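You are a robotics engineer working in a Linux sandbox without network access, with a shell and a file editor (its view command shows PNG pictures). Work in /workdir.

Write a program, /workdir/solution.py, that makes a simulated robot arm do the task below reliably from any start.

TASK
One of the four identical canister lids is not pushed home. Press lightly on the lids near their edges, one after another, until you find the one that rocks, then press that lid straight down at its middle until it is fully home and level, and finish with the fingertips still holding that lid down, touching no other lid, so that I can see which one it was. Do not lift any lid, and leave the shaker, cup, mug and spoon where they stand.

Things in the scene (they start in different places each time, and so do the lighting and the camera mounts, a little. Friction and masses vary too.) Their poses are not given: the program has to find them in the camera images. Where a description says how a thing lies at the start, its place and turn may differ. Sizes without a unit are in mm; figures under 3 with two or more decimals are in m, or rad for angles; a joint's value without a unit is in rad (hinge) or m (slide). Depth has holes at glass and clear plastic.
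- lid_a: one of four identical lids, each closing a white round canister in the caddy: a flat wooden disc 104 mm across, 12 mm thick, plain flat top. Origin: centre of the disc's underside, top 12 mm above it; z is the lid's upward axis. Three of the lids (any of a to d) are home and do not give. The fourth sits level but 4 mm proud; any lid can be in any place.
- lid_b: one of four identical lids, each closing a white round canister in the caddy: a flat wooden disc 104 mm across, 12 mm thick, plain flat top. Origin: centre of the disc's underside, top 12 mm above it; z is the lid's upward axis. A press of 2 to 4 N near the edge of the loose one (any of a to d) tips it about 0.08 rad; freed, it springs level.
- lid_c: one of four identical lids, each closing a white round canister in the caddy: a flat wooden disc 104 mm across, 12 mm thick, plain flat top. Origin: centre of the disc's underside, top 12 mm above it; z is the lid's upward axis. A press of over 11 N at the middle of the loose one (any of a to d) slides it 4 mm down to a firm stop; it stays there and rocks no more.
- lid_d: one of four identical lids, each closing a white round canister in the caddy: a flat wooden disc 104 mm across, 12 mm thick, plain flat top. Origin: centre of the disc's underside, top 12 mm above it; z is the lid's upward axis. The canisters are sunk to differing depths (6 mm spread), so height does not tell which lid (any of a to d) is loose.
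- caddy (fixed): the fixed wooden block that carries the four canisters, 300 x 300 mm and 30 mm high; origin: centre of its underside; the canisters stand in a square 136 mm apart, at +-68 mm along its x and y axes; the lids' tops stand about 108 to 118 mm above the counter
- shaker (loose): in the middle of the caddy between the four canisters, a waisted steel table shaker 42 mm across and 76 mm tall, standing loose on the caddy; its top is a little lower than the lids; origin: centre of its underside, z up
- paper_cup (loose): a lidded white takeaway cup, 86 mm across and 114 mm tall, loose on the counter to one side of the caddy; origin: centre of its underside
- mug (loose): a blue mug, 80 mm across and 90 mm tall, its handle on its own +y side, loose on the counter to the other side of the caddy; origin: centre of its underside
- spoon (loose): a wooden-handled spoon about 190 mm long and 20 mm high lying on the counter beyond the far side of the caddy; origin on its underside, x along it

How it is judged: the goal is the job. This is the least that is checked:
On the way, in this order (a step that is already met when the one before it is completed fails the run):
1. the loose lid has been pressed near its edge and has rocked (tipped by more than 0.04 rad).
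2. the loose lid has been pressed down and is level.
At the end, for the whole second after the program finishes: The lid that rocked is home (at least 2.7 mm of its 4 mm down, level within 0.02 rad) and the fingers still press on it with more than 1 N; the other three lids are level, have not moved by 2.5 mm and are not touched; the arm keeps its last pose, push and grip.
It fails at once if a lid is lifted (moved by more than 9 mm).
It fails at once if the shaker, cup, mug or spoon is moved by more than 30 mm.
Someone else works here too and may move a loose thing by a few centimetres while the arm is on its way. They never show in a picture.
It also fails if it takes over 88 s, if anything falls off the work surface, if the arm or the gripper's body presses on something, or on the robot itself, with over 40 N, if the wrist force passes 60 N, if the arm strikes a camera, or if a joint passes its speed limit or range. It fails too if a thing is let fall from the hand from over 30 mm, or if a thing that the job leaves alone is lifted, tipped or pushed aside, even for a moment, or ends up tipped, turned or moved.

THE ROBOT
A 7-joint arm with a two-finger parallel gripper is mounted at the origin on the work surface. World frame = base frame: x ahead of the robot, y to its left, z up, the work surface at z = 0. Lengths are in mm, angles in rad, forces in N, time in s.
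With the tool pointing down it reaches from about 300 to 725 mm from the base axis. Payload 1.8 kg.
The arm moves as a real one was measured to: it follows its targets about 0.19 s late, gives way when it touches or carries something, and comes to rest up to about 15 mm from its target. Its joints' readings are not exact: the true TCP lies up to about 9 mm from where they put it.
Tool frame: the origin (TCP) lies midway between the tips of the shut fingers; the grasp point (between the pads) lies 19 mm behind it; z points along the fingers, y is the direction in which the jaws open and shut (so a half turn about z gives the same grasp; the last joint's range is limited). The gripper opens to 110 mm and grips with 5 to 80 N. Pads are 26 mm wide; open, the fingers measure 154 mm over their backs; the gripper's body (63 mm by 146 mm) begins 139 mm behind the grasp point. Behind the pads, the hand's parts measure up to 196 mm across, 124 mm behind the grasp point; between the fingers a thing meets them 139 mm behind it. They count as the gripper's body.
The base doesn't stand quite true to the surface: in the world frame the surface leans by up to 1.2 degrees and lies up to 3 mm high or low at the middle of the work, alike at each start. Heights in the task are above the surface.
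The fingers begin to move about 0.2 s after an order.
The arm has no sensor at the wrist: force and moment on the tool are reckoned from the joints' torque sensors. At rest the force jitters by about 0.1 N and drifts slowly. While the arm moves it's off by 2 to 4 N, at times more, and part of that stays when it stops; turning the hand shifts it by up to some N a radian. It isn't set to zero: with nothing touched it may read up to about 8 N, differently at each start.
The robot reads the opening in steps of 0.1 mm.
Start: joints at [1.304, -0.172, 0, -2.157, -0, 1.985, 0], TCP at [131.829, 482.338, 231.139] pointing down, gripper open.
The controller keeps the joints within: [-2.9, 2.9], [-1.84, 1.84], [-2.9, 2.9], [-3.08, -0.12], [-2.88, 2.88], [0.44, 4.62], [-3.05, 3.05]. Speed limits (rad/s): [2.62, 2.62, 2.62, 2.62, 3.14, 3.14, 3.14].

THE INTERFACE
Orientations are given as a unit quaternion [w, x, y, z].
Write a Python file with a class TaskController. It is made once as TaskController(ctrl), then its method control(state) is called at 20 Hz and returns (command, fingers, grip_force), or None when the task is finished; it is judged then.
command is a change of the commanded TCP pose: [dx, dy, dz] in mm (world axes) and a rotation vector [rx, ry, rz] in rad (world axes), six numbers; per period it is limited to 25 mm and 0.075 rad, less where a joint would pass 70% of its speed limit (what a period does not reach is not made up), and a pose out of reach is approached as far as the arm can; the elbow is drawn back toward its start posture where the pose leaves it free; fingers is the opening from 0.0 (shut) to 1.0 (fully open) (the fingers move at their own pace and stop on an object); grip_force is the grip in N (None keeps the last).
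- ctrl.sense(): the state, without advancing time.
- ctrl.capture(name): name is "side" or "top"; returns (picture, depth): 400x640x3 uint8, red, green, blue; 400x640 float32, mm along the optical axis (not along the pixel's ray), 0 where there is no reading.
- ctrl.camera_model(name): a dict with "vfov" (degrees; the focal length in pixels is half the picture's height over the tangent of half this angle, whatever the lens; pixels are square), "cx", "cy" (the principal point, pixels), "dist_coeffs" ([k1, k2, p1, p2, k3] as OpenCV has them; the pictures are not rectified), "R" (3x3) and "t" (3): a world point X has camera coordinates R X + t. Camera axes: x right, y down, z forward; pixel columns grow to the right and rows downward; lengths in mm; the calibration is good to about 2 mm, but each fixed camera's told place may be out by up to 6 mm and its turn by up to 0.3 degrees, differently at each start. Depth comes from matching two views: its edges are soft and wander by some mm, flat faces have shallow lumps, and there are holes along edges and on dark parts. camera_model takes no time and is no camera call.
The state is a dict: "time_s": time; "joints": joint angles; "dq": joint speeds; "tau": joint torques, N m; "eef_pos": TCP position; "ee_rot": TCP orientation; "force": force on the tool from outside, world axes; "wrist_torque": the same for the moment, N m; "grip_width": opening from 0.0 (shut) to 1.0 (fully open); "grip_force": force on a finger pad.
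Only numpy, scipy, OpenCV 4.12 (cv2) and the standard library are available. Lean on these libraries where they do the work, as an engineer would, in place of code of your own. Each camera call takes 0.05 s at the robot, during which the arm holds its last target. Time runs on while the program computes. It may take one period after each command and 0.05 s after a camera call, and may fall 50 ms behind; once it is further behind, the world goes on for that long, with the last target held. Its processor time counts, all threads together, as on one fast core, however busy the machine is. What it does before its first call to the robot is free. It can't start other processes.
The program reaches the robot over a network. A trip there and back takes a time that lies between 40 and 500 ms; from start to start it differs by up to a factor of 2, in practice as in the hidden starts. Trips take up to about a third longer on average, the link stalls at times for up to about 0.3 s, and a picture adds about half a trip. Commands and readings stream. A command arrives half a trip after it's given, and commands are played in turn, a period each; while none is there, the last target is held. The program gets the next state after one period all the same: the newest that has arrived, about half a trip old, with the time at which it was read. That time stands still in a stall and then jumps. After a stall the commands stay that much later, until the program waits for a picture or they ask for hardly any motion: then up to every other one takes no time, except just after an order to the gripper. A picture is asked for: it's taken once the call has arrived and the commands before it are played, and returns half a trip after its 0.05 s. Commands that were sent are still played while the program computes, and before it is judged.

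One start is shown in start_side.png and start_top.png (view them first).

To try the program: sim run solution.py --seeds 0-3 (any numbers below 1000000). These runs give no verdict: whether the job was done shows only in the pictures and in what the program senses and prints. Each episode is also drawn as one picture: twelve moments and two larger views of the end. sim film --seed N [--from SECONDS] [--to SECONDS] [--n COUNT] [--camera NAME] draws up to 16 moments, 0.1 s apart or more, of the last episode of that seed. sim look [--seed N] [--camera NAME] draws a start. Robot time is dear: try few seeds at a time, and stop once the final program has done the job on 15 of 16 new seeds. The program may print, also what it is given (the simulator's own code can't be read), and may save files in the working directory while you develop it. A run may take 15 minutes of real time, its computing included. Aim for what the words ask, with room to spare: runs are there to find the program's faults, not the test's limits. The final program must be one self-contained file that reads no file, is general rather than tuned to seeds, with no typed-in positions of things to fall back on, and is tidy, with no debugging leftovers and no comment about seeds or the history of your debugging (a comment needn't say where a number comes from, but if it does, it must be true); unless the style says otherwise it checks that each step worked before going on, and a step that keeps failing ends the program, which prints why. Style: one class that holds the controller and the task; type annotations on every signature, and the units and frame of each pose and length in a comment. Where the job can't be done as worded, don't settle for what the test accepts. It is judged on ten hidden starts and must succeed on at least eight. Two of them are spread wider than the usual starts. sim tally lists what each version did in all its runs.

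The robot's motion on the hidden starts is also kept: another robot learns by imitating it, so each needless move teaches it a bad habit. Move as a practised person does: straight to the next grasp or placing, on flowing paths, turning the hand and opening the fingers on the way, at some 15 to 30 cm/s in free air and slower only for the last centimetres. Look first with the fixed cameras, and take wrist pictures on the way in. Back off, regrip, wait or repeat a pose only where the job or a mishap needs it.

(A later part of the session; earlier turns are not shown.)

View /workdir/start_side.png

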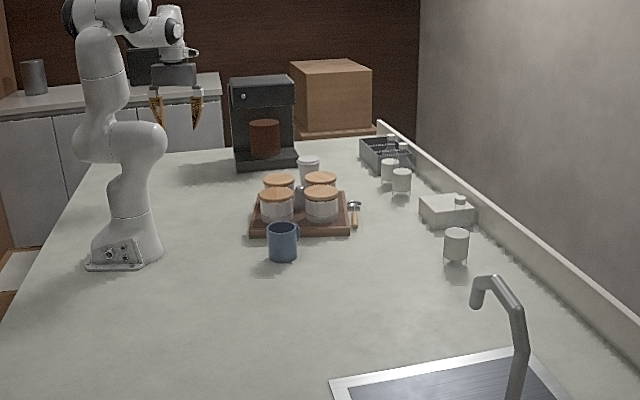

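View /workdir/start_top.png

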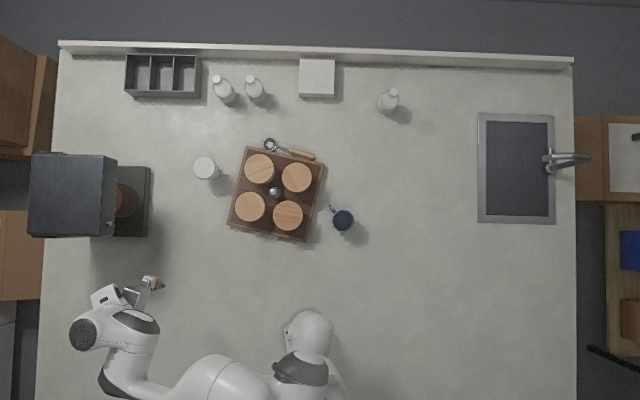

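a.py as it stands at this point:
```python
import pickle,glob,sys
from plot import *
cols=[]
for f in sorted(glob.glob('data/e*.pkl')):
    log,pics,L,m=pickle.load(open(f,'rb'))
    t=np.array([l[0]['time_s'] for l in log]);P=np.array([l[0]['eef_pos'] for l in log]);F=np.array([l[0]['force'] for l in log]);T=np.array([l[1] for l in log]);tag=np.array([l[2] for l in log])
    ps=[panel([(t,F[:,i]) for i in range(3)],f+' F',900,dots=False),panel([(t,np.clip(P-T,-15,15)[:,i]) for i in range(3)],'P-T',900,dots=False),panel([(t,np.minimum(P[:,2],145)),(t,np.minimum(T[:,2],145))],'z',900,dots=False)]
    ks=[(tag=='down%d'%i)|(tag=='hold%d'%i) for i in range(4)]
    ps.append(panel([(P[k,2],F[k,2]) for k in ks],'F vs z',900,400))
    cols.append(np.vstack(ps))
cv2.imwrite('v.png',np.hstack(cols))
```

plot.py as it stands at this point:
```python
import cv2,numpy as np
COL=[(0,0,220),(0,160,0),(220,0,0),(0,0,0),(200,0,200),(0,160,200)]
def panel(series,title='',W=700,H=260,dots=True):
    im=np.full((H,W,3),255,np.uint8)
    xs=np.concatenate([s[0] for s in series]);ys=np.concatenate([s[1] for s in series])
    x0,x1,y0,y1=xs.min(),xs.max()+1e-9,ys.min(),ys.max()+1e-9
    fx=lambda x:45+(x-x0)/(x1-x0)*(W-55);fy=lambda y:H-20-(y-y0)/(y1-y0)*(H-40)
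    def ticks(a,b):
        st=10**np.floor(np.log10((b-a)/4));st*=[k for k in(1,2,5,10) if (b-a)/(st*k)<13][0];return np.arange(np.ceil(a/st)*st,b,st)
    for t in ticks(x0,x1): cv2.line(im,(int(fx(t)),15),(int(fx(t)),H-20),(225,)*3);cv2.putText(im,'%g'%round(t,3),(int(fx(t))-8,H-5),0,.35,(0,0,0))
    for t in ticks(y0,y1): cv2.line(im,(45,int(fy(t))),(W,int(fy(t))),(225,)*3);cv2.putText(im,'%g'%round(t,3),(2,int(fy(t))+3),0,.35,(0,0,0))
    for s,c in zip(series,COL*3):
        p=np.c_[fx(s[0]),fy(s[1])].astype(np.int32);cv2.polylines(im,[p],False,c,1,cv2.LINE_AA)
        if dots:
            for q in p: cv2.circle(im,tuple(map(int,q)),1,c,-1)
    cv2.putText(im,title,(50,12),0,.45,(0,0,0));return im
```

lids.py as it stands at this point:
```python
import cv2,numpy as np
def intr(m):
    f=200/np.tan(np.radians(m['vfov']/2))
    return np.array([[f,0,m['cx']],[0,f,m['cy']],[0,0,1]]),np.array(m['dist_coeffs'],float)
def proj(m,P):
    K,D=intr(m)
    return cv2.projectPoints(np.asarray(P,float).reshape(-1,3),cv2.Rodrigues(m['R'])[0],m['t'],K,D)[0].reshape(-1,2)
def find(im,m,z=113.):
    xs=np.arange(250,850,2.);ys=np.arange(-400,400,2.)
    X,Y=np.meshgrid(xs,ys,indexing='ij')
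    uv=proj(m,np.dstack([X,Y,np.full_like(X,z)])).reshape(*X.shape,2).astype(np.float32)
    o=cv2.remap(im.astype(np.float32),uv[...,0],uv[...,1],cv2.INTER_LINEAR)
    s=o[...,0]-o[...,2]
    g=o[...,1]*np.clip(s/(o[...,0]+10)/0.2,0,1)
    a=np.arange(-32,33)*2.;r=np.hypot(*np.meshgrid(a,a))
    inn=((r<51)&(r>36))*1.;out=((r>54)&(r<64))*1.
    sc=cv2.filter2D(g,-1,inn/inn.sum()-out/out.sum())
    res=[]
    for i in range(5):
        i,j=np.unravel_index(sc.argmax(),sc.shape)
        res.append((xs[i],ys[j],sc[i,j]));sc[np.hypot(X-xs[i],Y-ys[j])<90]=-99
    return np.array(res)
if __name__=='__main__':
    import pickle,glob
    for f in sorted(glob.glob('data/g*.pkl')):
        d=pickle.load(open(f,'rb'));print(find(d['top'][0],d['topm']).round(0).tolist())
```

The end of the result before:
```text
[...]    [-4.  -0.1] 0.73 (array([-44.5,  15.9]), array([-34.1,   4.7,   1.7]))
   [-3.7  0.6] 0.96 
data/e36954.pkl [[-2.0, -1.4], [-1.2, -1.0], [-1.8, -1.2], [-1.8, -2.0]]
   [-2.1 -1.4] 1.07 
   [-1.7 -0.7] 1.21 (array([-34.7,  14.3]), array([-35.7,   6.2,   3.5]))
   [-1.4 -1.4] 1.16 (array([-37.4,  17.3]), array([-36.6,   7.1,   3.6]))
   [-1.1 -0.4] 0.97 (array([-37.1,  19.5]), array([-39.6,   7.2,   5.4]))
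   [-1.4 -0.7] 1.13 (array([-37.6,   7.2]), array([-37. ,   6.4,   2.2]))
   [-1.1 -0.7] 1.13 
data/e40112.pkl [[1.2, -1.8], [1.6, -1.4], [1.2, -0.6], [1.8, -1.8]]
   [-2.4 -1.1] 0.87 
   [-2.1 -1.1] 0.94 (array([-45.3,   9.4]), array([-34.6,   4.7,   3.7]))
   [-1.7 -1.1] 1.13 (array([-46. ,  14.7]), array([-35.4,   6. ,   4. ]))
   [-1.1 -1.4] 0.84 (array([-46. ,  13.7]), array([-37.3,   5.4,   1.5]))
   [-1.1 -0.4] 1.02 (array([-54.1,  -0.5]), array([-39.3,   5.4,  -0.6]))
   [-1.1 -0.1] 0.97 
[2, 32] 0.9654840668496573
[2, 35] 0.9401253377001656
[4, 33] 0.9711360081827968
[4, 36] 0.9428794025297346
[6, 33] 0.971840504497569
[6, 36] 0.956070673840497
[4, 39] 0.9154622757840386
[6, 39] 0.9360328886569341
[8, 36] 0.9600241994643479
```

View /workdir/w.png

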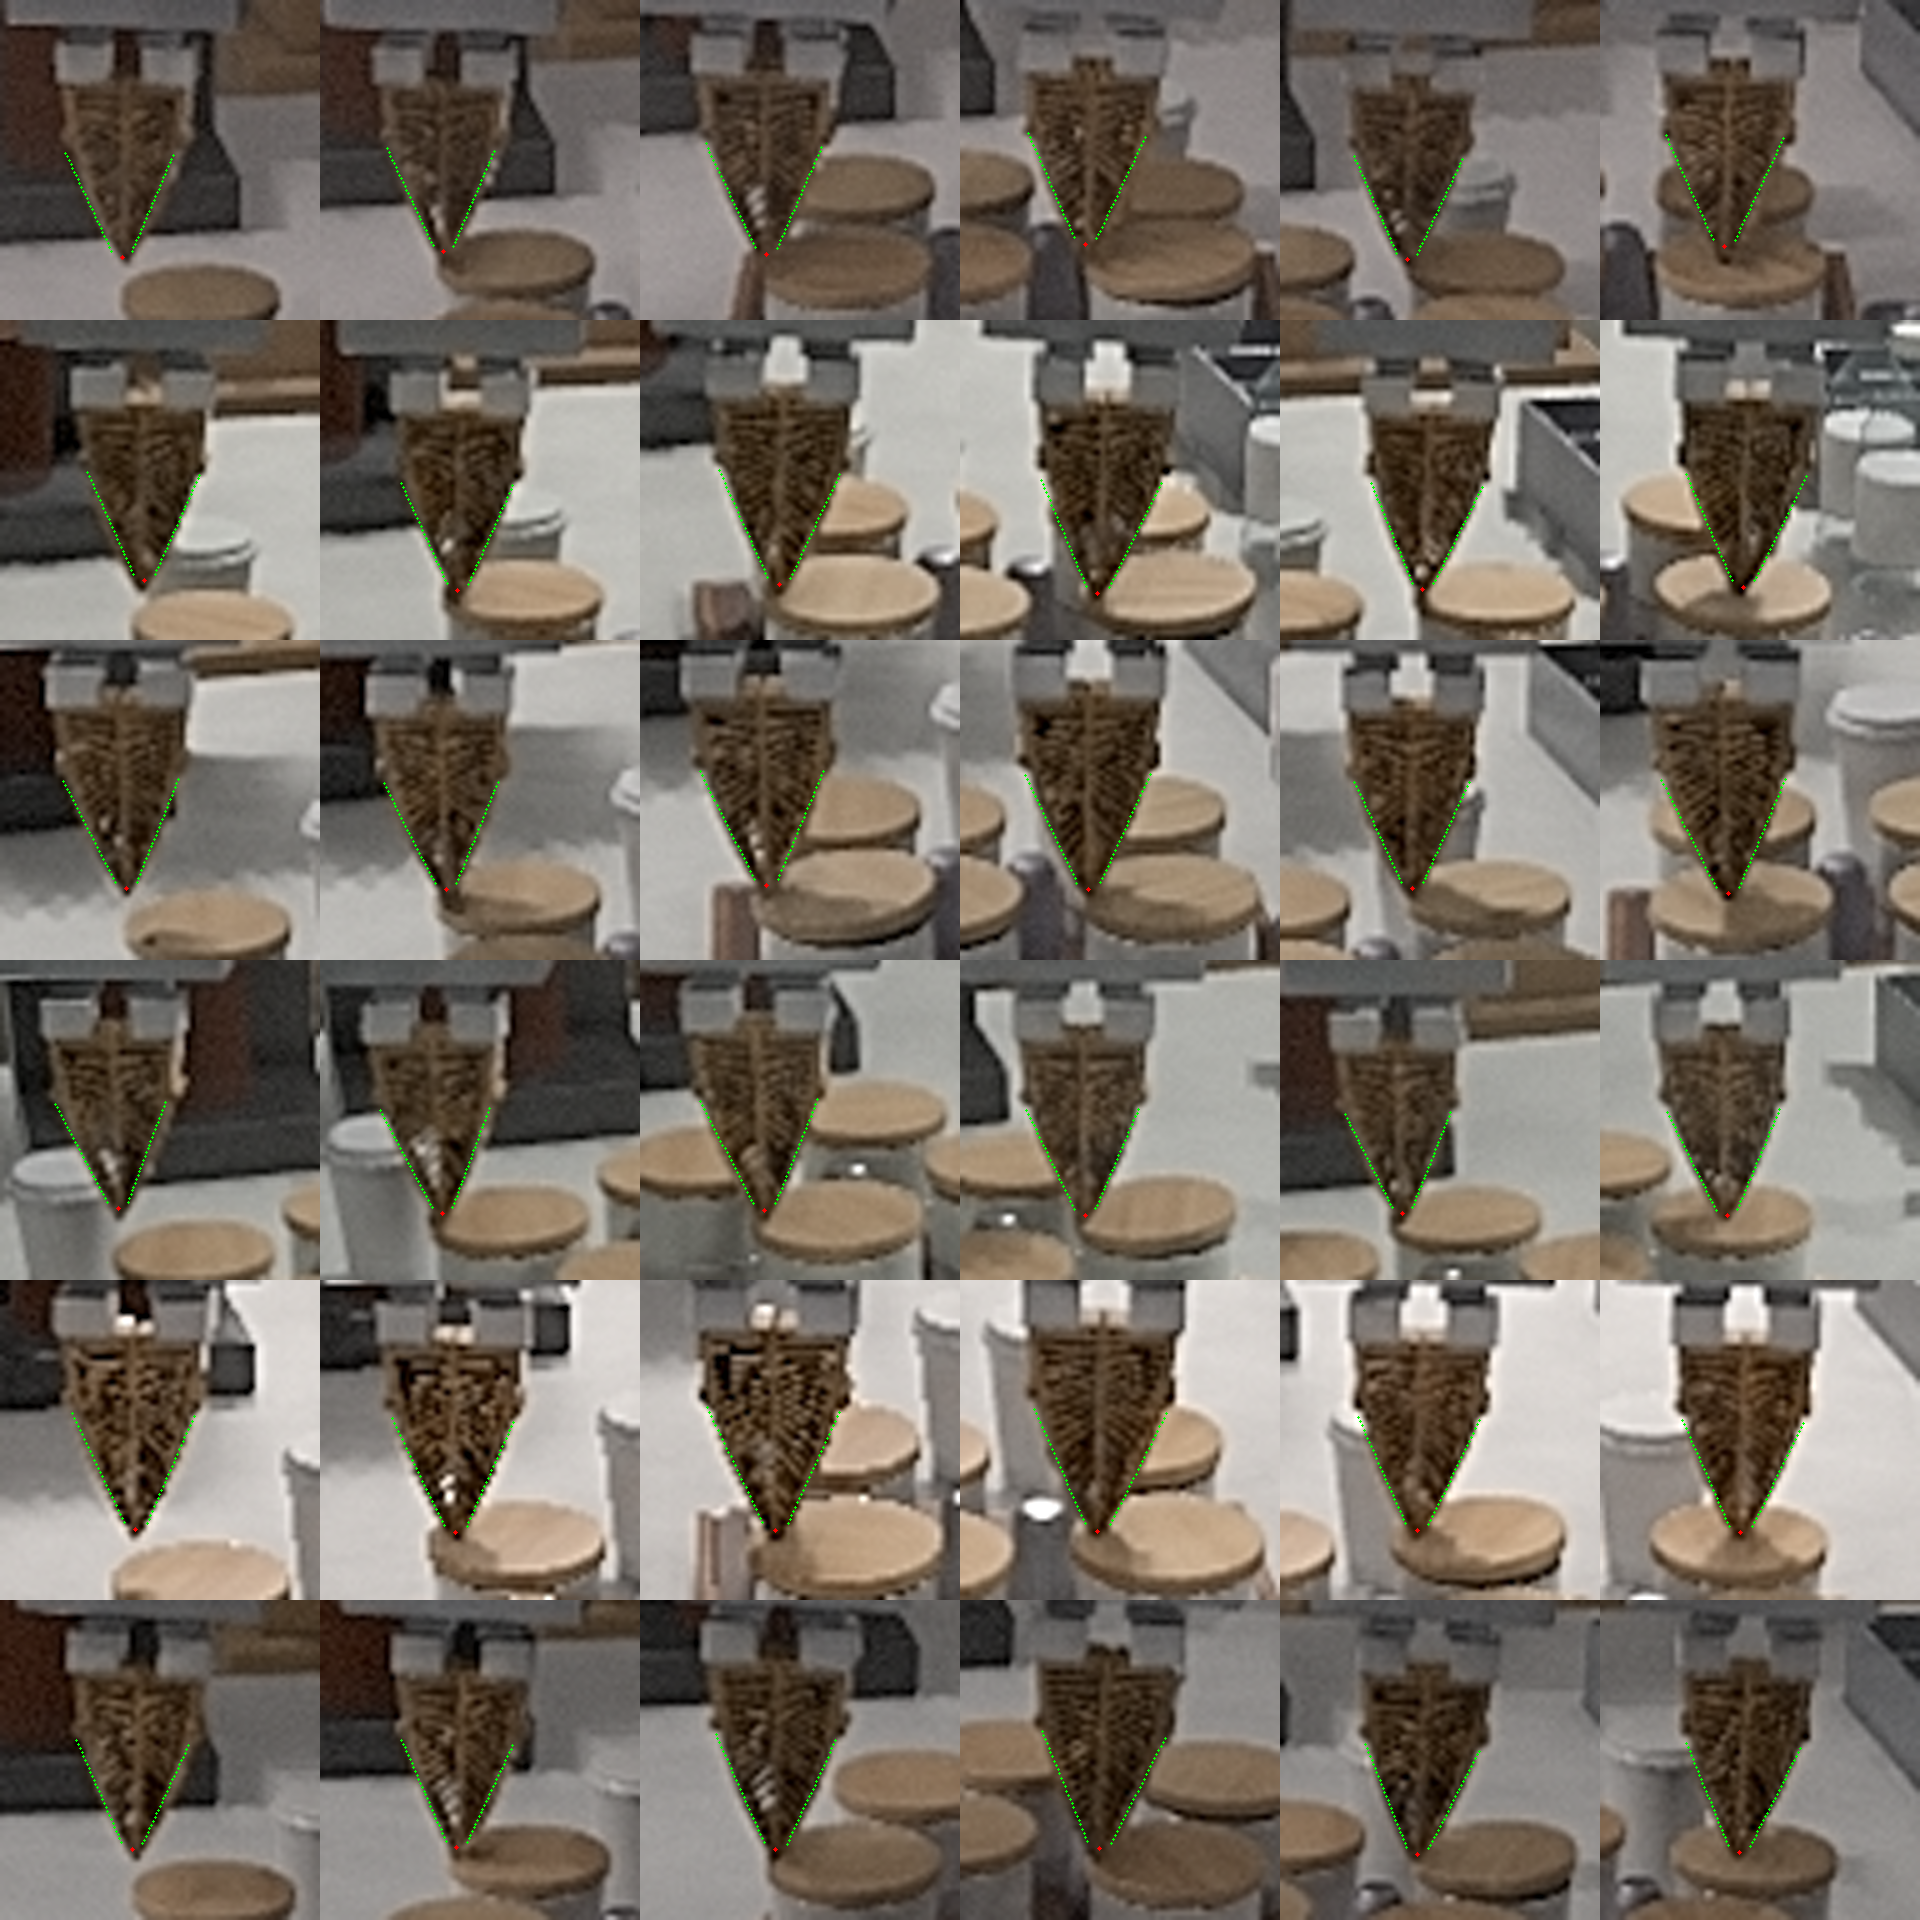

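```bash
cd /workdir; cat > solution.py <<'E'
"""Find the canister lid that rocks, press it home and keep holding it down.

The top camera finds the four lids. The side camera sees lids and fingers together, which
lines them up in spite of calibration errors. The shut fingers then come down on the edge of
one lid after another at a steady speed. The arm is soft, so a lid that tips on its spring
slows them before it stops them, while a lid that is home stops them dead. Touching the middle
confirms it: that stands higher than the tipped edge did. The same stroke presses the lid home.

Lengths are in mm, forces in N, times in s. Positions are in the world frame. A "TCP position"
is one as the joints report it, which may be some mm from where the fingertips really are.
"""
from collections.abc import Callable, Generator
from typing import Any

import cv2
import numpy as np
from scipy import ndimage
from scipy.interpolate import CubicHermiteSpline
from scipy.spatial.distance import pdist
from scipy.spatial.transform import Rotation

PERIOD = 0.05           # s
UP = np.array([0.0, 0.0, 1.0])

LID_RADIUS = 52.0       # mm
LID_THICKNESS = 12.0    # mm
LID_PITCH = 136.0       # mm between neighbouring lids' centres
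LID_HEIGHT = 113.0      # mm, world z of a lid's top before it has been measured
REACH = 800.0           # mm from the base, world x and y, searched for lids

EDGE_RADIUS = 38.0      # mm from a lid's centre to where its edge is pressed
LOOK_HEIGHT = 45.0      # mm above the first lid, where the fingers are sighted
HOP_HEIGHT = 32.0       # mm above the lids, top of the arc between two presses
SLOW_HEIGHT = 8.0       # mm above the expected contact, where the slow descent begins
MISS_DEPTH = 12.0       # mm below the expected contact, where a descent has missed the lid
AIM_TOLERANCE = 10.0    # mm, horizontal, between a contact and its aim

TRAVEL_SPEED = 200.0    # mm/s, mean
TOUCH_SPEED = 12.0      # mm/s
PUSH_SPEED = 16.0       # mm/s of the target; the soft arm turns this into rising force
SLOWED_SPEED = 8.7      # mm/s just before the stop, below which a lid has given way

ROCK_DEPTH = 1.5        # mm, least drop of the pressed edge below the middle (0.04 rad)
HOME_TRAVEL = 4.2       # mm, least travel of the TCP going home: the slide plus the arm's flex
TOUCH_LIMIT = 9.0       # N, at which a light press ends in any case
HOME_FORCE = 13.0       # N, least force of the press home
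PUSH_LIMIT = 32.0       # N, at which the press home is given up
GRIP_FORCE = 40.0       # N
ATTEMPTS = 3

State = dict[str, Any]
Motion = Generator[np.ndarray, None, Any]  # yields a TCP target (mm, world) each period


class TaskController:
    """Does the task with shut fingers, keeping the hand's start orientation (pointing down)."""

    def __init__(self, ctrl: Any) -> None:
        self.ctrl = ctrl
        self.state: State = ctrl.sense()
        self.target = np.array(self.state["eef_pos"], float)  # commanded TCP, mm, world
        self.centres = np.zeros((4, 3))   # centres of the lids' tops, mm, world
        self.aims = np.zeros((4, 3))      # TCP positions that touch those centres, mm, world
        self.trace = np.zeros((0, 3))     # this stroke: time (s), TCP z (mm), upward force (N)
        # Edges are pressed on the robot's side along the jaws' axis, where the tip is narrow.
        jaw_axis = self.tool_axes(self.state)[1] * [1.0, 1.0, 0.0]
        self.to_edge = -EDGE_RADIUS * np.sign(jaw_axis[0]) * jaw_axis  # mm, world
        self.script = self.run()

    def control(self, state: State) -> tuple[np.ndarray, float, float] | None:
        self.state = state
        target = next(self.script, None)
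        if target is None:
            return None
        step, self.target = target - self.target, target
        return np.r_[step, 0.0, 0.0, 0.0], 0.0, GRIP_FORCE

    # The task

    def run(self) -> Motion:
        try:
            self.centres = self.retry(self.find_lids, "no square of four lids in the top view")
            lid_shifts = self.retry(self.sight_lids, "the lids are not seen in the side view")
            yield from self.travel(self.centres[0] + self.to_edge + LOOK_HEIGHT * UP)
            tip_shift = self.retry(self.sight_fingers, "the shut fingers are not seen")
            self.set_aims(lid_shifts - tip_shift)
            lid = yield from self.find_loose_lid()
            yield from self.press_home()
            print(f"Done: holding down the lid at {self.centres[lid, :2].round()} mm.")
        except RuntimeError as error:
            print(f"Stopped: {error}.")
            if len(self.trace):
                yield from self.travel(np.r_[self.target[:2], self.aims[:, 2].max() + HOP_HEIGHT])

    def find_loose_lid(self) -> Motion:
        """Return the index of the lid that rocks, with the fingertips resting on its middle."""
        unconfirmed = []
        for lid in range(4):
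            edge_z = yield from self.touch(lid, self.to_edge)
            speed = self.arrival_speed()
            print(f"Lid {lid}: edge met at {speed:.1f} mm/s.")
            if lid == 0:
                self.aims[:, 2] += edge_z - self.aims[0, 2]
            if speed >= SLOWED_SPEED:
                unconfirmed.append((speed, lid))
            elif (yield from self.confirm_rocked(lid, edge_z)):
                return lid
        for _, lid in sorted(unconfirmed):
            edge_z = yield from self.touch(lid, self.to_edge)
            if (yield from self.confirm_rocked(lid, edge_z)):
                return lid
        raise RuntimeError("none of the lids rocks")

    def confirm_rocked(self, lid: int, edge_z: float) -> Motion:
        """Touch the middle; True if it stands above the pressed edge (TCP z, mm, world)."""
        self.aims[lid, 2] = edge_z
        drop = (yield from self.touch(lid, np.zeros(3))) - edge_z
        print(f"Lid {lid}: the pressed edge lay {drop:.1f} mm below the middle.")
        return drop > ROCK_DEPTH

    def press_home(self) -> Motion:
        """Carry the stroke on until the lid has slid down to its stop, and check that it holds."""
        touch_z = self.trace[-1, 1]
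        while not (touch_z - self.trace[-1, 1] > HOME_TRAVEL
                   and self.load() > HOME_FORCE and self.at_firm_stop()):
            if self.load() > PUSH_LIMIT or touch_z - self.target[2] > 70.0:
                raise RuntimeError("the lid does not slide home")
            yield from self.descend(PUSH_SPEED)
        for _ in range(12):
            yield from self.descend(0.0)
        travel = touch_z - self.trace[-1, 1]
        print(f"Pressed {travel:.1f} mm down, holding with {self.load():.0f} N.")
        if travel < HOME_TRAVEL or self.load() < HOME_FORCE / 2:
            raise RuntimeError("the fingertips do not hold the lid down")

    # Touch

    def touch(self, lid: int, offset: np.ndarray) -> Motion:
        """Press lightly at an offset (mm, world) from a lid's centre; return the TCP z (mm)."""
        aim = self.aims[lid] + offset
        goal = aim.copy()
        for _ in range(ATTEMPTS):
            yield from self.hop(goal + SLOW_HEIGHT * UP)
            self.trace = np.zeros((0, 3))
            met = False
            while (not met and self.state["eef_pos"][2] > aim[2] - MISS_DEPTH
                   and self.target[2] > aim[2] - 3 * MISS_DEPTH):
                yield from self.descend(TOUCH_SPEED)
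                met = self.at_firm_stop() or self.load() > TOUCH_LIMIT
            error = (self.state["eef_pos"] - aim) * [1.0, 1.0, 0.0]
            if met and np.linalg.norm(error) < AIM_TOLERANCE:
                return float(self.trace[-1, 1])
            print(f"Lid {lid}: the fingertips {'landed off their aim' if met else 'met nothing'}.")
            if not met:
                aim = aim - 0.2 * offset
                goal = goal - 0.2 * offset
            goal = goal - error
        raise RuntimeError(f"could not put the fingertips on lid {lid}")

    def descend(self, speed: float) -> Motion:
        """Lower the target for one period at a speed (mm/s) and note the reading, if it is new."""
        yield self.target - speed * PERIOD * UP
        reading = [self.state["time_s"], self.state["eef_pos"][2], self.state["force"][2]]
        if not len(self.trace) or reading[0] > self.trace[-1, 0]:
            self.trace = np.vstack([self.trace, reading])

    def load(self) -> float:
        """Upward force on the fingers (N) over what was read in free air early in the stroke."""
        return float(self.trace[-1, 2] - np.median(self.trace[:12, 2]))

    def at_firm_stop(self) -> bool:
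        """True if the force has climbed while the TCP all but stood still."""
        time, _, force = self.trace[self.trace[:, 1] < self.trace[-1, 1] + 0.4].T
        return bool(time[-1] - time[0] > 0.12 and force[-1] - force[0] > 1.5 and self.load() > 2.0)

    def arrival_speed(self) -> float:
        """Mean speed of the TCP (mm/s) over the stretch in which a loose lid would be tipping."""
        time, z, _ = self.trace.T
        heights = z[-1] + np.array([2.2, 0.6])  # mm, world
        start, end = np.interp(-heights, -np.minimum.accumulate(z), time)
        return float((heights[0] - heights[1]) / max(end - start, 1e-3))

    # Free motion

    def travel(self, goal: np.ndarray) -> Motion:
        """Move to rest at a TCP target (mm, world), changing height mostly toward the end."""
        start = self.target
        steps = round(max(np.linalg.norm(goal - start) / TRAVEL_SPEED, 0.6) / PERIOD)
        for u in np.arange(1, steps + 1) / steps:
            across, down = self.ease(u / 0.9), self.ease((u - 0.3) / 0.7)
            yield start + (goal - start) * [across, across, down]

    def hop(self, goal: np.ndarray) -> Motion:
        """Arc to a TCP target (mm, world), arriving straight down at the touching speed."""
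        start = self.target
        apex = goal[2] - SLOW_HEIGHT + HOP_HEIGHT
        crossing = 0.4 + np.linalg.norm((goal - start)[:2]) / (1.4 * TRAVEL_SPEED)  # s
        if start[2] > goal[2] + SLOW_HEIGHT:
            lift_off, duration = 0.0, crossing + 0.4
            height = CubicHermiteSpline([0, duration], [start[2], goal[2]], [0, -TOUCH_SPEED])
        else:
            lift_off, duration = 0.2, crossing + 0.55
            height = CubicHermiteSpline([0, 0.45 * duration, duration], [start[2], apex, goal[2]],
                                        [0, 0, -TOUCH_SPEED])
        steps = round(duration / PERIOD)
        for t in duration * np.arange(1, steps + 1) / steps:
            place = start + (goal - start) * self.ease((t - lift_off) / crossing)
            yield np.r_[place[:2], height(t)]

    @staticmethod
    def ease(u: float) -> float:
        u = min(max(u, 0.0), 1.0)
        return u * u * (3.0 - 2.0 * u)

    # Vision

    def find_lids(self) -> np.ndarray | None:
        """Centres of the lids' tops (mm, world), in order round the caddy from the nearest."""
        cell = 2.0  # mm
        x, y = np.mgrid[0:REACH:cell, -REACH:REACH:cell]
        plane = np.dstack([x, y, np.full_like(x, LID_HEIGHT)])
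        pixels = self.project("top", plane[::4, ::4]).astype(np.float32)
        pixels = cv2.warpAffine(pixels, np.float32([[4, 0, 0], [0, 4, 0]]), x.shape[::-1],
                                borderMode=cv2.BORDER_REPLICATE)
        red, green, blue = cv2.split(cv2.remap(self.picture("top"), pixels, None, cv2.INTER_LINEAR))
        pale_wood = green * np.clip(5.0 * (red - blue) / (red + 10.0), 0.0, 1.0)
        radius = np.hypot(*np.mgrid[-32:33, -32:33]) * cell - LID_RADIUS  # mm outside the rim
        inside, outside = (radius > -16) & (radius < -1), (radius > 2) & (radius < 12)
        score = cv2.filter2D(pale_wood, -1, inside / inside.sum() - outside / outside.sum())
        found = []
        for _ in range(4):
            centre = plane[np.unravel_index(score.argmax(), score.shape)]
            score[np.hypot(x - centre[0], y - centre[1]) < 2 * LID_RADIUS] = -np.inf
            found.append(centre)
        centres = np.array(found)
        if np.abs(np.sort(pdist(centres)) - LID_PITCH * np.sqrt([1, 1, 1, 1, 2, 2])).max() > 10.0:
            return None
        spokes = centres - centres.mean(axis=0)
        centres = centres[np.argsort(np.arctan2(spokes[:, 1], spokes[:, 0]))]
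        return np.roll(centres, -np.linalg.norm(centres - self.target, axis=1).argmin(), axis=0)

    def sight_lids(self) -> np.ndarray | None:
        """How far each lid lies in the side view from where its centre projects (pixels)."""
        picture = self.picture("side")
        wood = ndimage.gaussian_filter(picture[..., 0] - picture[..., 2], 0.6)
        angle = np.linspace(0.0, 2.0 * np.pi, 72, endpoint=False)
        outlines = []
        for centre in self.centres:
            right, away = self.side_axes(centre)
            rim = centre + LID_RADIUS * (np.outer(np.cos(angle), right)
                                         + np.outer(np.sin(angle), away))
            tangent = self.project("side", np.roll(rim, -1, 0)) - self.project("side", rim)
            normal = tangent[:, ::-1] * [-1, 1] / np.linalg.norm(tangent, axis=1, keepdims=True)
            outline = self.project("side", rim - np.outer(np.sin(angle) < 0, LID_THICKNESS * UP))
            outlines.append((outline - normal, outline + normal))

        def contrast(lid: int, shifts: np.ndarray) -> np.ndarray:
            inner, outer = (self.sample(wood, side, shifts) for side in outlines[lid])
            return (inner - outer).mean(axis=1)

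        coarse = self.shift_grid(12.0, 12.0, 1.0)
        common = sum(contrast(lid, coarse) for lid in range(4)) / 4
        if common.max() < 5.0:
            return None
        fine = coarse[common.argmax()] + self.shift_grid(1.6, 2.6, 0.2)
        return np.array([fine[contrast(lid, fine).argmax()] for lid in range(4)])

    def sight_fingers(self) -> np.ndarray | None:
        """How far the shut fingers' V lies in the side view from where the TCP projects (pixels)."""
        colour = np.log(ndimage.gaussian_filter(self.picture("side"), (0.5, 0.5, 0)) + 15.0)
        self.state = self.ctrl.sense()
        _, across, along = self.tool_axes(self.state)
        back = np.arange(4.0, 70.0, 2.5)  # mm behind the TCP, tool frame
        half_width = 5.0 + 0.4 * back     # mm, tool y
        spine = self.state["eef_pos"] - np.outer(back, along)
        inner, outer = (
            self.project("side", np.vstack([spine + sign * np.outer(half_width + margin, across)
                                            for sign in (-1, 1)]))
            for margin in (-3.5, 3.5))
        shifts = self.shift_grid(10.0, 9.0, 0.25)
        steps = [self.sample(channel, inner, shifts) - self.sample(channel, outer, shifts)
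                 for channel in (colour.mean(axis=2), 2.0 * (colour[..., 0] - colour[..., 2]))]
        score = np.sqrt(np.hypot(*steps)).mean(axis=1)
        if self.state["grip_width"] > 0.05 or score.max() < 0.5:
            return None
        return shifts[score.argmax()]

    def set_aims(self, shifts: np.ndarray) -> None:
        """Turn each lid's side-view shift against the fingers (pixels) into a TCP position."""
        for lid, centre in enumerate(self.centres):
            axes = np.array([self.side_axes(centre)[0], UP])
            pixels_per_mm = self.project("side", centre + axes) - self.project("side", centre)
            self.aims[lid] = centre + np.linalg.solve(pixels_per_mm.T, shifts[lid]) @ axes

    @staticmethod
    def retry(look: Callable[[], np.ndarray | None], failure: str) -> np.ndarray:
        for _ in range(ATTEMPTS):
            result = look()
            if result is not None:
                return result
        raise RuntimeError(failure)

    def picture(self, camera: str) -> np.ndarray:
        """A new RGB picture, balanced so that the mostly grey room is mid-grey."""
        picture = self.ctrl.capture(camera)[0].astype(np.float32)
        pixels = picture[::8, ::8].reshape(-1, 3)
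        brighter_half = pixels[pixels[:, 1] >= np.median(pixels[:, 1])]
        return picture * (160.0 / np.median(brighter_half, axis=0))

    def project(self, camera: str, points: np.ndarray) -> np.ndarray:
        """Pixels (column, row) of points (mm, world)."""
        model = self.ctrl.camera_model(camera)
        focal = 200.0 / np.tan(np.radians(model["vfov"]) / 2.0)
        matrix = np.array([[focal, 0, model["cx"]], [0, focal, model["cy"]], [0, 0, 1]])
        pixels, _ = cv2.projectPoints(
            points.reshape(-1, 3), cv2.Rodrigues(np.asarray(model["R"]))[0],
            np.asarray(model["t"]), matrix, np.asarray(model["dist_coeffs"]))
        return pixels.reshape(*points.shape[:-1], 2)

    def side_axes(self, point: np.ndarray) -> tuple[np.ndarray, np.ndarray]:
        """Level unit vectors (world) right and away as the side camera sees a point (mm, world)."""
        model = self.ctrl.camera_model("side")
        away = (point + np.transpose(model["R"]) @ model["t"]) * [1.0, 1.0, 0.0]
        away /= np.linalg.norm(away)
        return np.cross(away, UP), away

    @staticmethod
    def tool_axes(state: State) -> np.ndarray:
        """The tool's x, y and z axes (world) as rows."""
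        return Rotation.from_quat(np.roll(state["ee_rot"], -1)).as_matrix().T

    @staticmethod
    def shift_grid(columns: float, rows: float, step: float) -> np.ndarray:
        """All (column, row) shifts up to the given sizes, in pixels."""
        grid = np.mgrid[-columns:columns + step / 2:step, -rows:rows + step / 2:step]
        return grid.reshape(2, -1).T

    @staticmethod
    def sample(image: np.ndarray, pixels: np.ndarray, shifts: np.ndarray) -> np.ndarray:
        """The image's values at the pixels, one row for each shift of them."""
        places = (pixels + shifts[:, None]).astype(np.float32)
        return cv2.remap(image, places, None, cv2.INTER_LINEAR, borderMode=cv2.BORDER_REPLICATE)
E
cat > off.py <<'E'
import pickle,glob,time,numpy as np
from solution import *
class C:
    def __init__(s,m,st): s.m=m;s.st=st
    def sense(s): return s.st
    def camera_model(s,n): return s.m[n]
    def capture(s,n): return s.p[n]
for f in sorted(glob.glob('data/g*.pkl')):
    d=pickle.load(open(f,'rb'));c=C({'top':d['topm'],'side':d['sidem']},d['st']);c.p=d;T=TaskController(c)
    t=time.time();T.centres=T.find_lids();t1=time.time();s=T.sight_lids();print(T.centres[:,:2].tolist(),s.round(1).tolist(),round(t1-t,3),round(time.time()-t1,3))
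for f in sorted(glob.glob('data/e*.pkl')):
    log,pics,L,m=pickle.load(open(f,'rb'));c=C(m,log[0][0]);T=TaskController(c);T.centres=np.c_[L,[113]*4]
    c.p={'side':pics[0][1]};s=T.sight_lids();c.st=pics[1][2];none=T.sight_fingers();c.p={'side':pics[1][1]};t=time.time();d=T.sight_fingers();t=time.time()-t
    T.set_aims(s-d);print(none,d,round(t,3),(T.aims-T.centres)[:,0].round(1),'z err',np.round([p[2]['eef_pos'][2] for p in pics[2:6]]-T.aims[:,2],1))
E
python3 off.py
```

```text
[[480.0, 192.0], [454.0, 60.0], [586.0, 34.0], [612.0, 164.0]] [[-0.4, -1.4], [0.0, -1.0], [0.0, -1.6], [-0.2, -0.2]] 0.549 0.035
[[538.0, 166.0], [524.0, 30.0], [658.0, 16.0], [672.0, 150.0]] [[0.2, 1.2], [0.4, 2.0], [0.2, 1.6], [0.6, 0.6]] 0.213 0.039
[[504.0, 110.0], [482.0, -22.0], [614.0, -46.0], [636.0, 86.0]] [[-0.6, -2.2], [-0.4, -2.6], [0.2, -1.4], [-0.2, -1.6]] 0.206 0.031
[[476.0, 154.0], [484.0, 18.0], [618.0, 24.0], [612.0, 160.0]] [[-1.4, -0.4], [-1.2, 0.6], [-1.4, 1.6], [-1.6, -0.2]] 0.253 0.038
[[412.0, 84.0], [448.0, -46.0], [578.0, -10.0], [542.0, 120.0]] [[2.6, 1.0], [3.4, 2.2], [3.8, 2.8], [3.2, 2.8]] 0.248 0.041
[[450.0, 18.0], [434.0, -116.0], [570.0, -130.0], [584.0, 4.0]] [[-2.0, -1.2], [-1.2, -1.0], [-1.6, -1.2], [-1.8, -1.6]] 0.292 0.039
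None [-4.5   0.75] 0.069 [13.3 13.5 13.1 15.4] z err [-1.6  0.4 -2.5 -2.5]
[ 3.5 -9. ] [-0.5   2.25] 0.08 [2.2 2.6 1.9 3.2] z err [ 0.3  0.3 -1.4 -0. ]
None [-3.75 -1.  ] 0.074 [ 9.7  9.5 10.8 10.5] z err [0.7 1.  2.3 0.2]
None [-5.5 -0.5] 0.078 [ 9.4 11.  12.5 11.4] z err [2.4 3.  0.1 1.9]
None [-2.   -1.25] 0.07 [-0.   2.1  1.   0.5] z err [3.7 4.4 5.5 1. ]
None [-2.25 -0.5 ] 0.07 [10.6 11.1  9.5 11.3] z err [-0.8  1.1  0.8 -4.8]
```

```bash
cd /workdir; rm -f old/*; mv data/e* old/; cat > wrap.txt <<'E'

import pickle
_B=TaskController
class TaskController(_B):
    def __init__(s,c):
        s.log=[];s.ev=[];super().__init__(c)
    def control(s,st):
        T=s.target.copy();r=super().control(st);s.log.append((st,T))
        if r is None:
            pickle.dump((s.log,s.ev,s.centres,s.aims,{n:s.ctrl.camera_model(n) for n in('top','side')},s.ctrl.capture('side')[0],s.first),open('/workdir/data/r%d.pkl'%int(abs(s.ctrl.camera_model('top')['t'][0])*1000),'wb'))
        return r
    def sight_lids(s):
        c=s.ctrl.capture
        s.first=c('side')[0];return super().sight_lids()
    def touch(s,lid,off):
        aim=s.aims[lid]+off
        z=yield from super().touch(lid,off)
        s.ev.append((lid,off,s.trace.copy()));print('   t %.1f err'%s.state['time_s'],(s.state['eef_pos']-aim).round(1),'load %.1f'%s.load())
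        return z
E
cat solution.py wrap.txt > dbg.py; sim run dbg.py --seeds 8-13
cat > r.py <<'E'
import pickle,glob
from plot import *
from lids import proj
cols=[];rows=[]
for f in sorted(glob.glob('data/r*.pkl')):
    log,ev,C,A,m,end,first=pickle.load(open(f,'rb'))
    t=np.array([l[0]['time_s'] for l in log]);P=np.array([l[0]['eef_pos'] for l in log]);F=np.array([l[0]['force'] for l in log]);T=np.array([l[1] for l in log])
    ps=[panel([(t,np.minimum(P[:,2],170)),(t,np.minimum(T[:,2],170))],f,600,250,False),panel([(t,F[:,2])],'F',450,250,False)]
    ps.append(panel([((tr[1:,1]-tr[-1,1]),np.clip(np.diff(tr[:,1])/np.diff(tr[:,0]),-30,3)) for _,_,tr in ev],'v',450,250))
    c=proj(m['side'],P[-1])[0].astype(int)
    for im in(first,end): ps.append(cv2.resize(im[c[1]-25:c[1]+25,c[0]-25:c[0]+25,::-1],None,fx=5,fy=5,interpolation=cv2.INTER_CUBIC))
    cols.append(np.hstack(ps))
cv2.imwrite('v.png',np.vstack(cols))
E
python3 r.py
```

View /workdir/v.png

```text
seed 8: ran (19.71 s, 0.06 s of it while the program computed)
  peaks (forces smoothed over 0.04 s; joint_speed as a share of its limit): {'wrist_N': 16.98, 'joint_speed': 0.3}
  printed:
       t 7.2 err [-1.7 -2.7  1.8] load 3.5
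    Lid 0: edge met at 12.6 mm/s.
       t 10.1 err [-5.5  0.7  1.4] load 4.4
    Lid 1: edge met at 11.6 mm/s.
       t 13.3 err [-2.7 -0.3  1.1] load 3.9
    Lid 2: edge met at 5.2 mm/s.
       t 15.8 err [-6.5  2.9  3.7] load 3.4
    Lid 2: the pressed edge lay 3.7 mm below the middle.
    Pressed 5.2 mm down, holding with 17 N.
    Done: holding down the lid at [ 690. -192.] mm.
seed 9: ran (18.55 s, 0.05 s of it while the program computed)
  peaks (forces smoothed over 0.04 s; joint_speed as a share of its limit): {'wrist_N': 19.35, 'joint_speed': 0.26}
  printed:
       t 6.3 err [-0.1 -3.2  2. ] load 3.4
    Lid 0: edge met at 12.1 mm/s.
       t 9.3 err [-1.1 -2.4  0.6] load 3.7
    Lid 1: edge met at 12.1 mm/s.
       t 12.2 err [-3.5 -2.5  2.1] load 3.0
    Lid 2: edge met at 5.2 mm/s.
       t 14.4 err [-5.4 -2.4  3.4] load 2.0
    Lid 2: the pressed edge lay 3.4 mm below the middle.
    Pressed 5.2 mm down, holding with 19 N.
    Done: holding down the lid at [578. -80.] mm.
seed 10: ran (14.39 s, 0.19 s of it while the program computed)
  peaks (forces smoothed over 0.04 s; joint_speed as a share of its limit): {'wrist_N': 21.3, 'joint_speed': 0.23}
  printed:
       t 8.0 err [-2.4 -2.  -4. ] load 5.2
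    Lid 0: edge met at 6.7 mm/s.
       t 10.2 err [-4.4 -1.6  3.5] load 4.5
    Lid 0: the pressed edge lay 3.5 mm below the middle.
    Pressed 5.2 mm down, holding with 22 N.
    Done: holding down the lid at [ 490. -124.] mm.
seed 11: ran (23.47 s, 0.05 s of it while the program computed)
  peaks (forces smoothed over 0.04 s; joint_speed as a share of its limit): {'wrist_N': 18.76, 'joint_speed': 0.26}
  printed:
       t 7.3 err [-0.  -3.5 -4.5] load 2.5
    Lid 0: edge met at 11.9 mm/s.
       t 10.2 err [-0.9 -2.4  1.8] load 4.0
    Lid 1: edge met at 12.2 mm/s.
       t 13.3 err [-3.9 -2.6  2.1] load 2.1
    Lid 2: edge met at 11.6 mm/s.
       t 16.7 err [-5.3 -2.2 -0.8] load 4.2
    Lid 3: edge met at 5.6 mm/s.
       t 19.6 err [-5.3 -1.6  3.5] load 6.1
    Lid 3: the pressed edge lay 3.5 mm below the middle.
    Pressed 5.1 mm down, holding with 19 N.
    Done: holding down the lid at [598.  60.] mm.
seed 12: ran (13.27 s, 0.06 s of it while the program computed)
  peaks (forces smoothed over 0.04 s; joint_speed as a share of its limit): {'wrist_N': 19.16, 'joint_speed': 0.21}
  printed:
       t 6.7 err [-0.5 -3.4 -0.3] load 3.9
    Lid 0: edge met at 5.3 mm/s.
       t 9.0 err [-4.2 -2.9  3.1] load 3.3
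    Lid 0: the pressed edge lay 3.1 mm below the middle.
    Pressed 5.3 mm down, holding with 18 N.
    Done: holding down the lid at [536. 258.] mm.
seed 13: ran (18.85 s)
  peaks (forces smoothed over 0.04 s; joint_speed as a share of its limit): {'wrist_N': 20.61, 'joint_speed': 0.23}
  printed:
       t 5.9 err [-0.  -3.1 -0.6] load 4.0
    Lid 0: edge met at 12.1 mm/s.
       t 8.8 err [-1.3  1.3  1.9] load 3.0
    Lid 1: edge met at 11.1 mm/s.
       t 12.2 err [-2.8 -3.2  0.9] load 4.6
    Lid 2: edge met at 5.3 mm/s.
       t 14.9 err [-5.6 -2.1  3.5] load 2.7
    Lid 2: the pressed edge lay 3.5 mm below the middle.
    Pressed 5.2 mm down, holding with 19 N.
    Done: holding down the lid at [622.  70.] mm.
seed 8 drawn, picture: /workdir/pics/film_20_8.png
seed 9 drawn, picture: /workdir/pics/film_20_9.png
seed 10 drawn, picture: /workdir/pics/film_20_10.png
seed 11 drawn, picture: /workdir/pics/film_20_11.png
seed 12 drawn, picture: /workdir/pics/film_20_12.png
seed 13 drawn, picture: /workdir/pics/film_20_13.png
6 run
```

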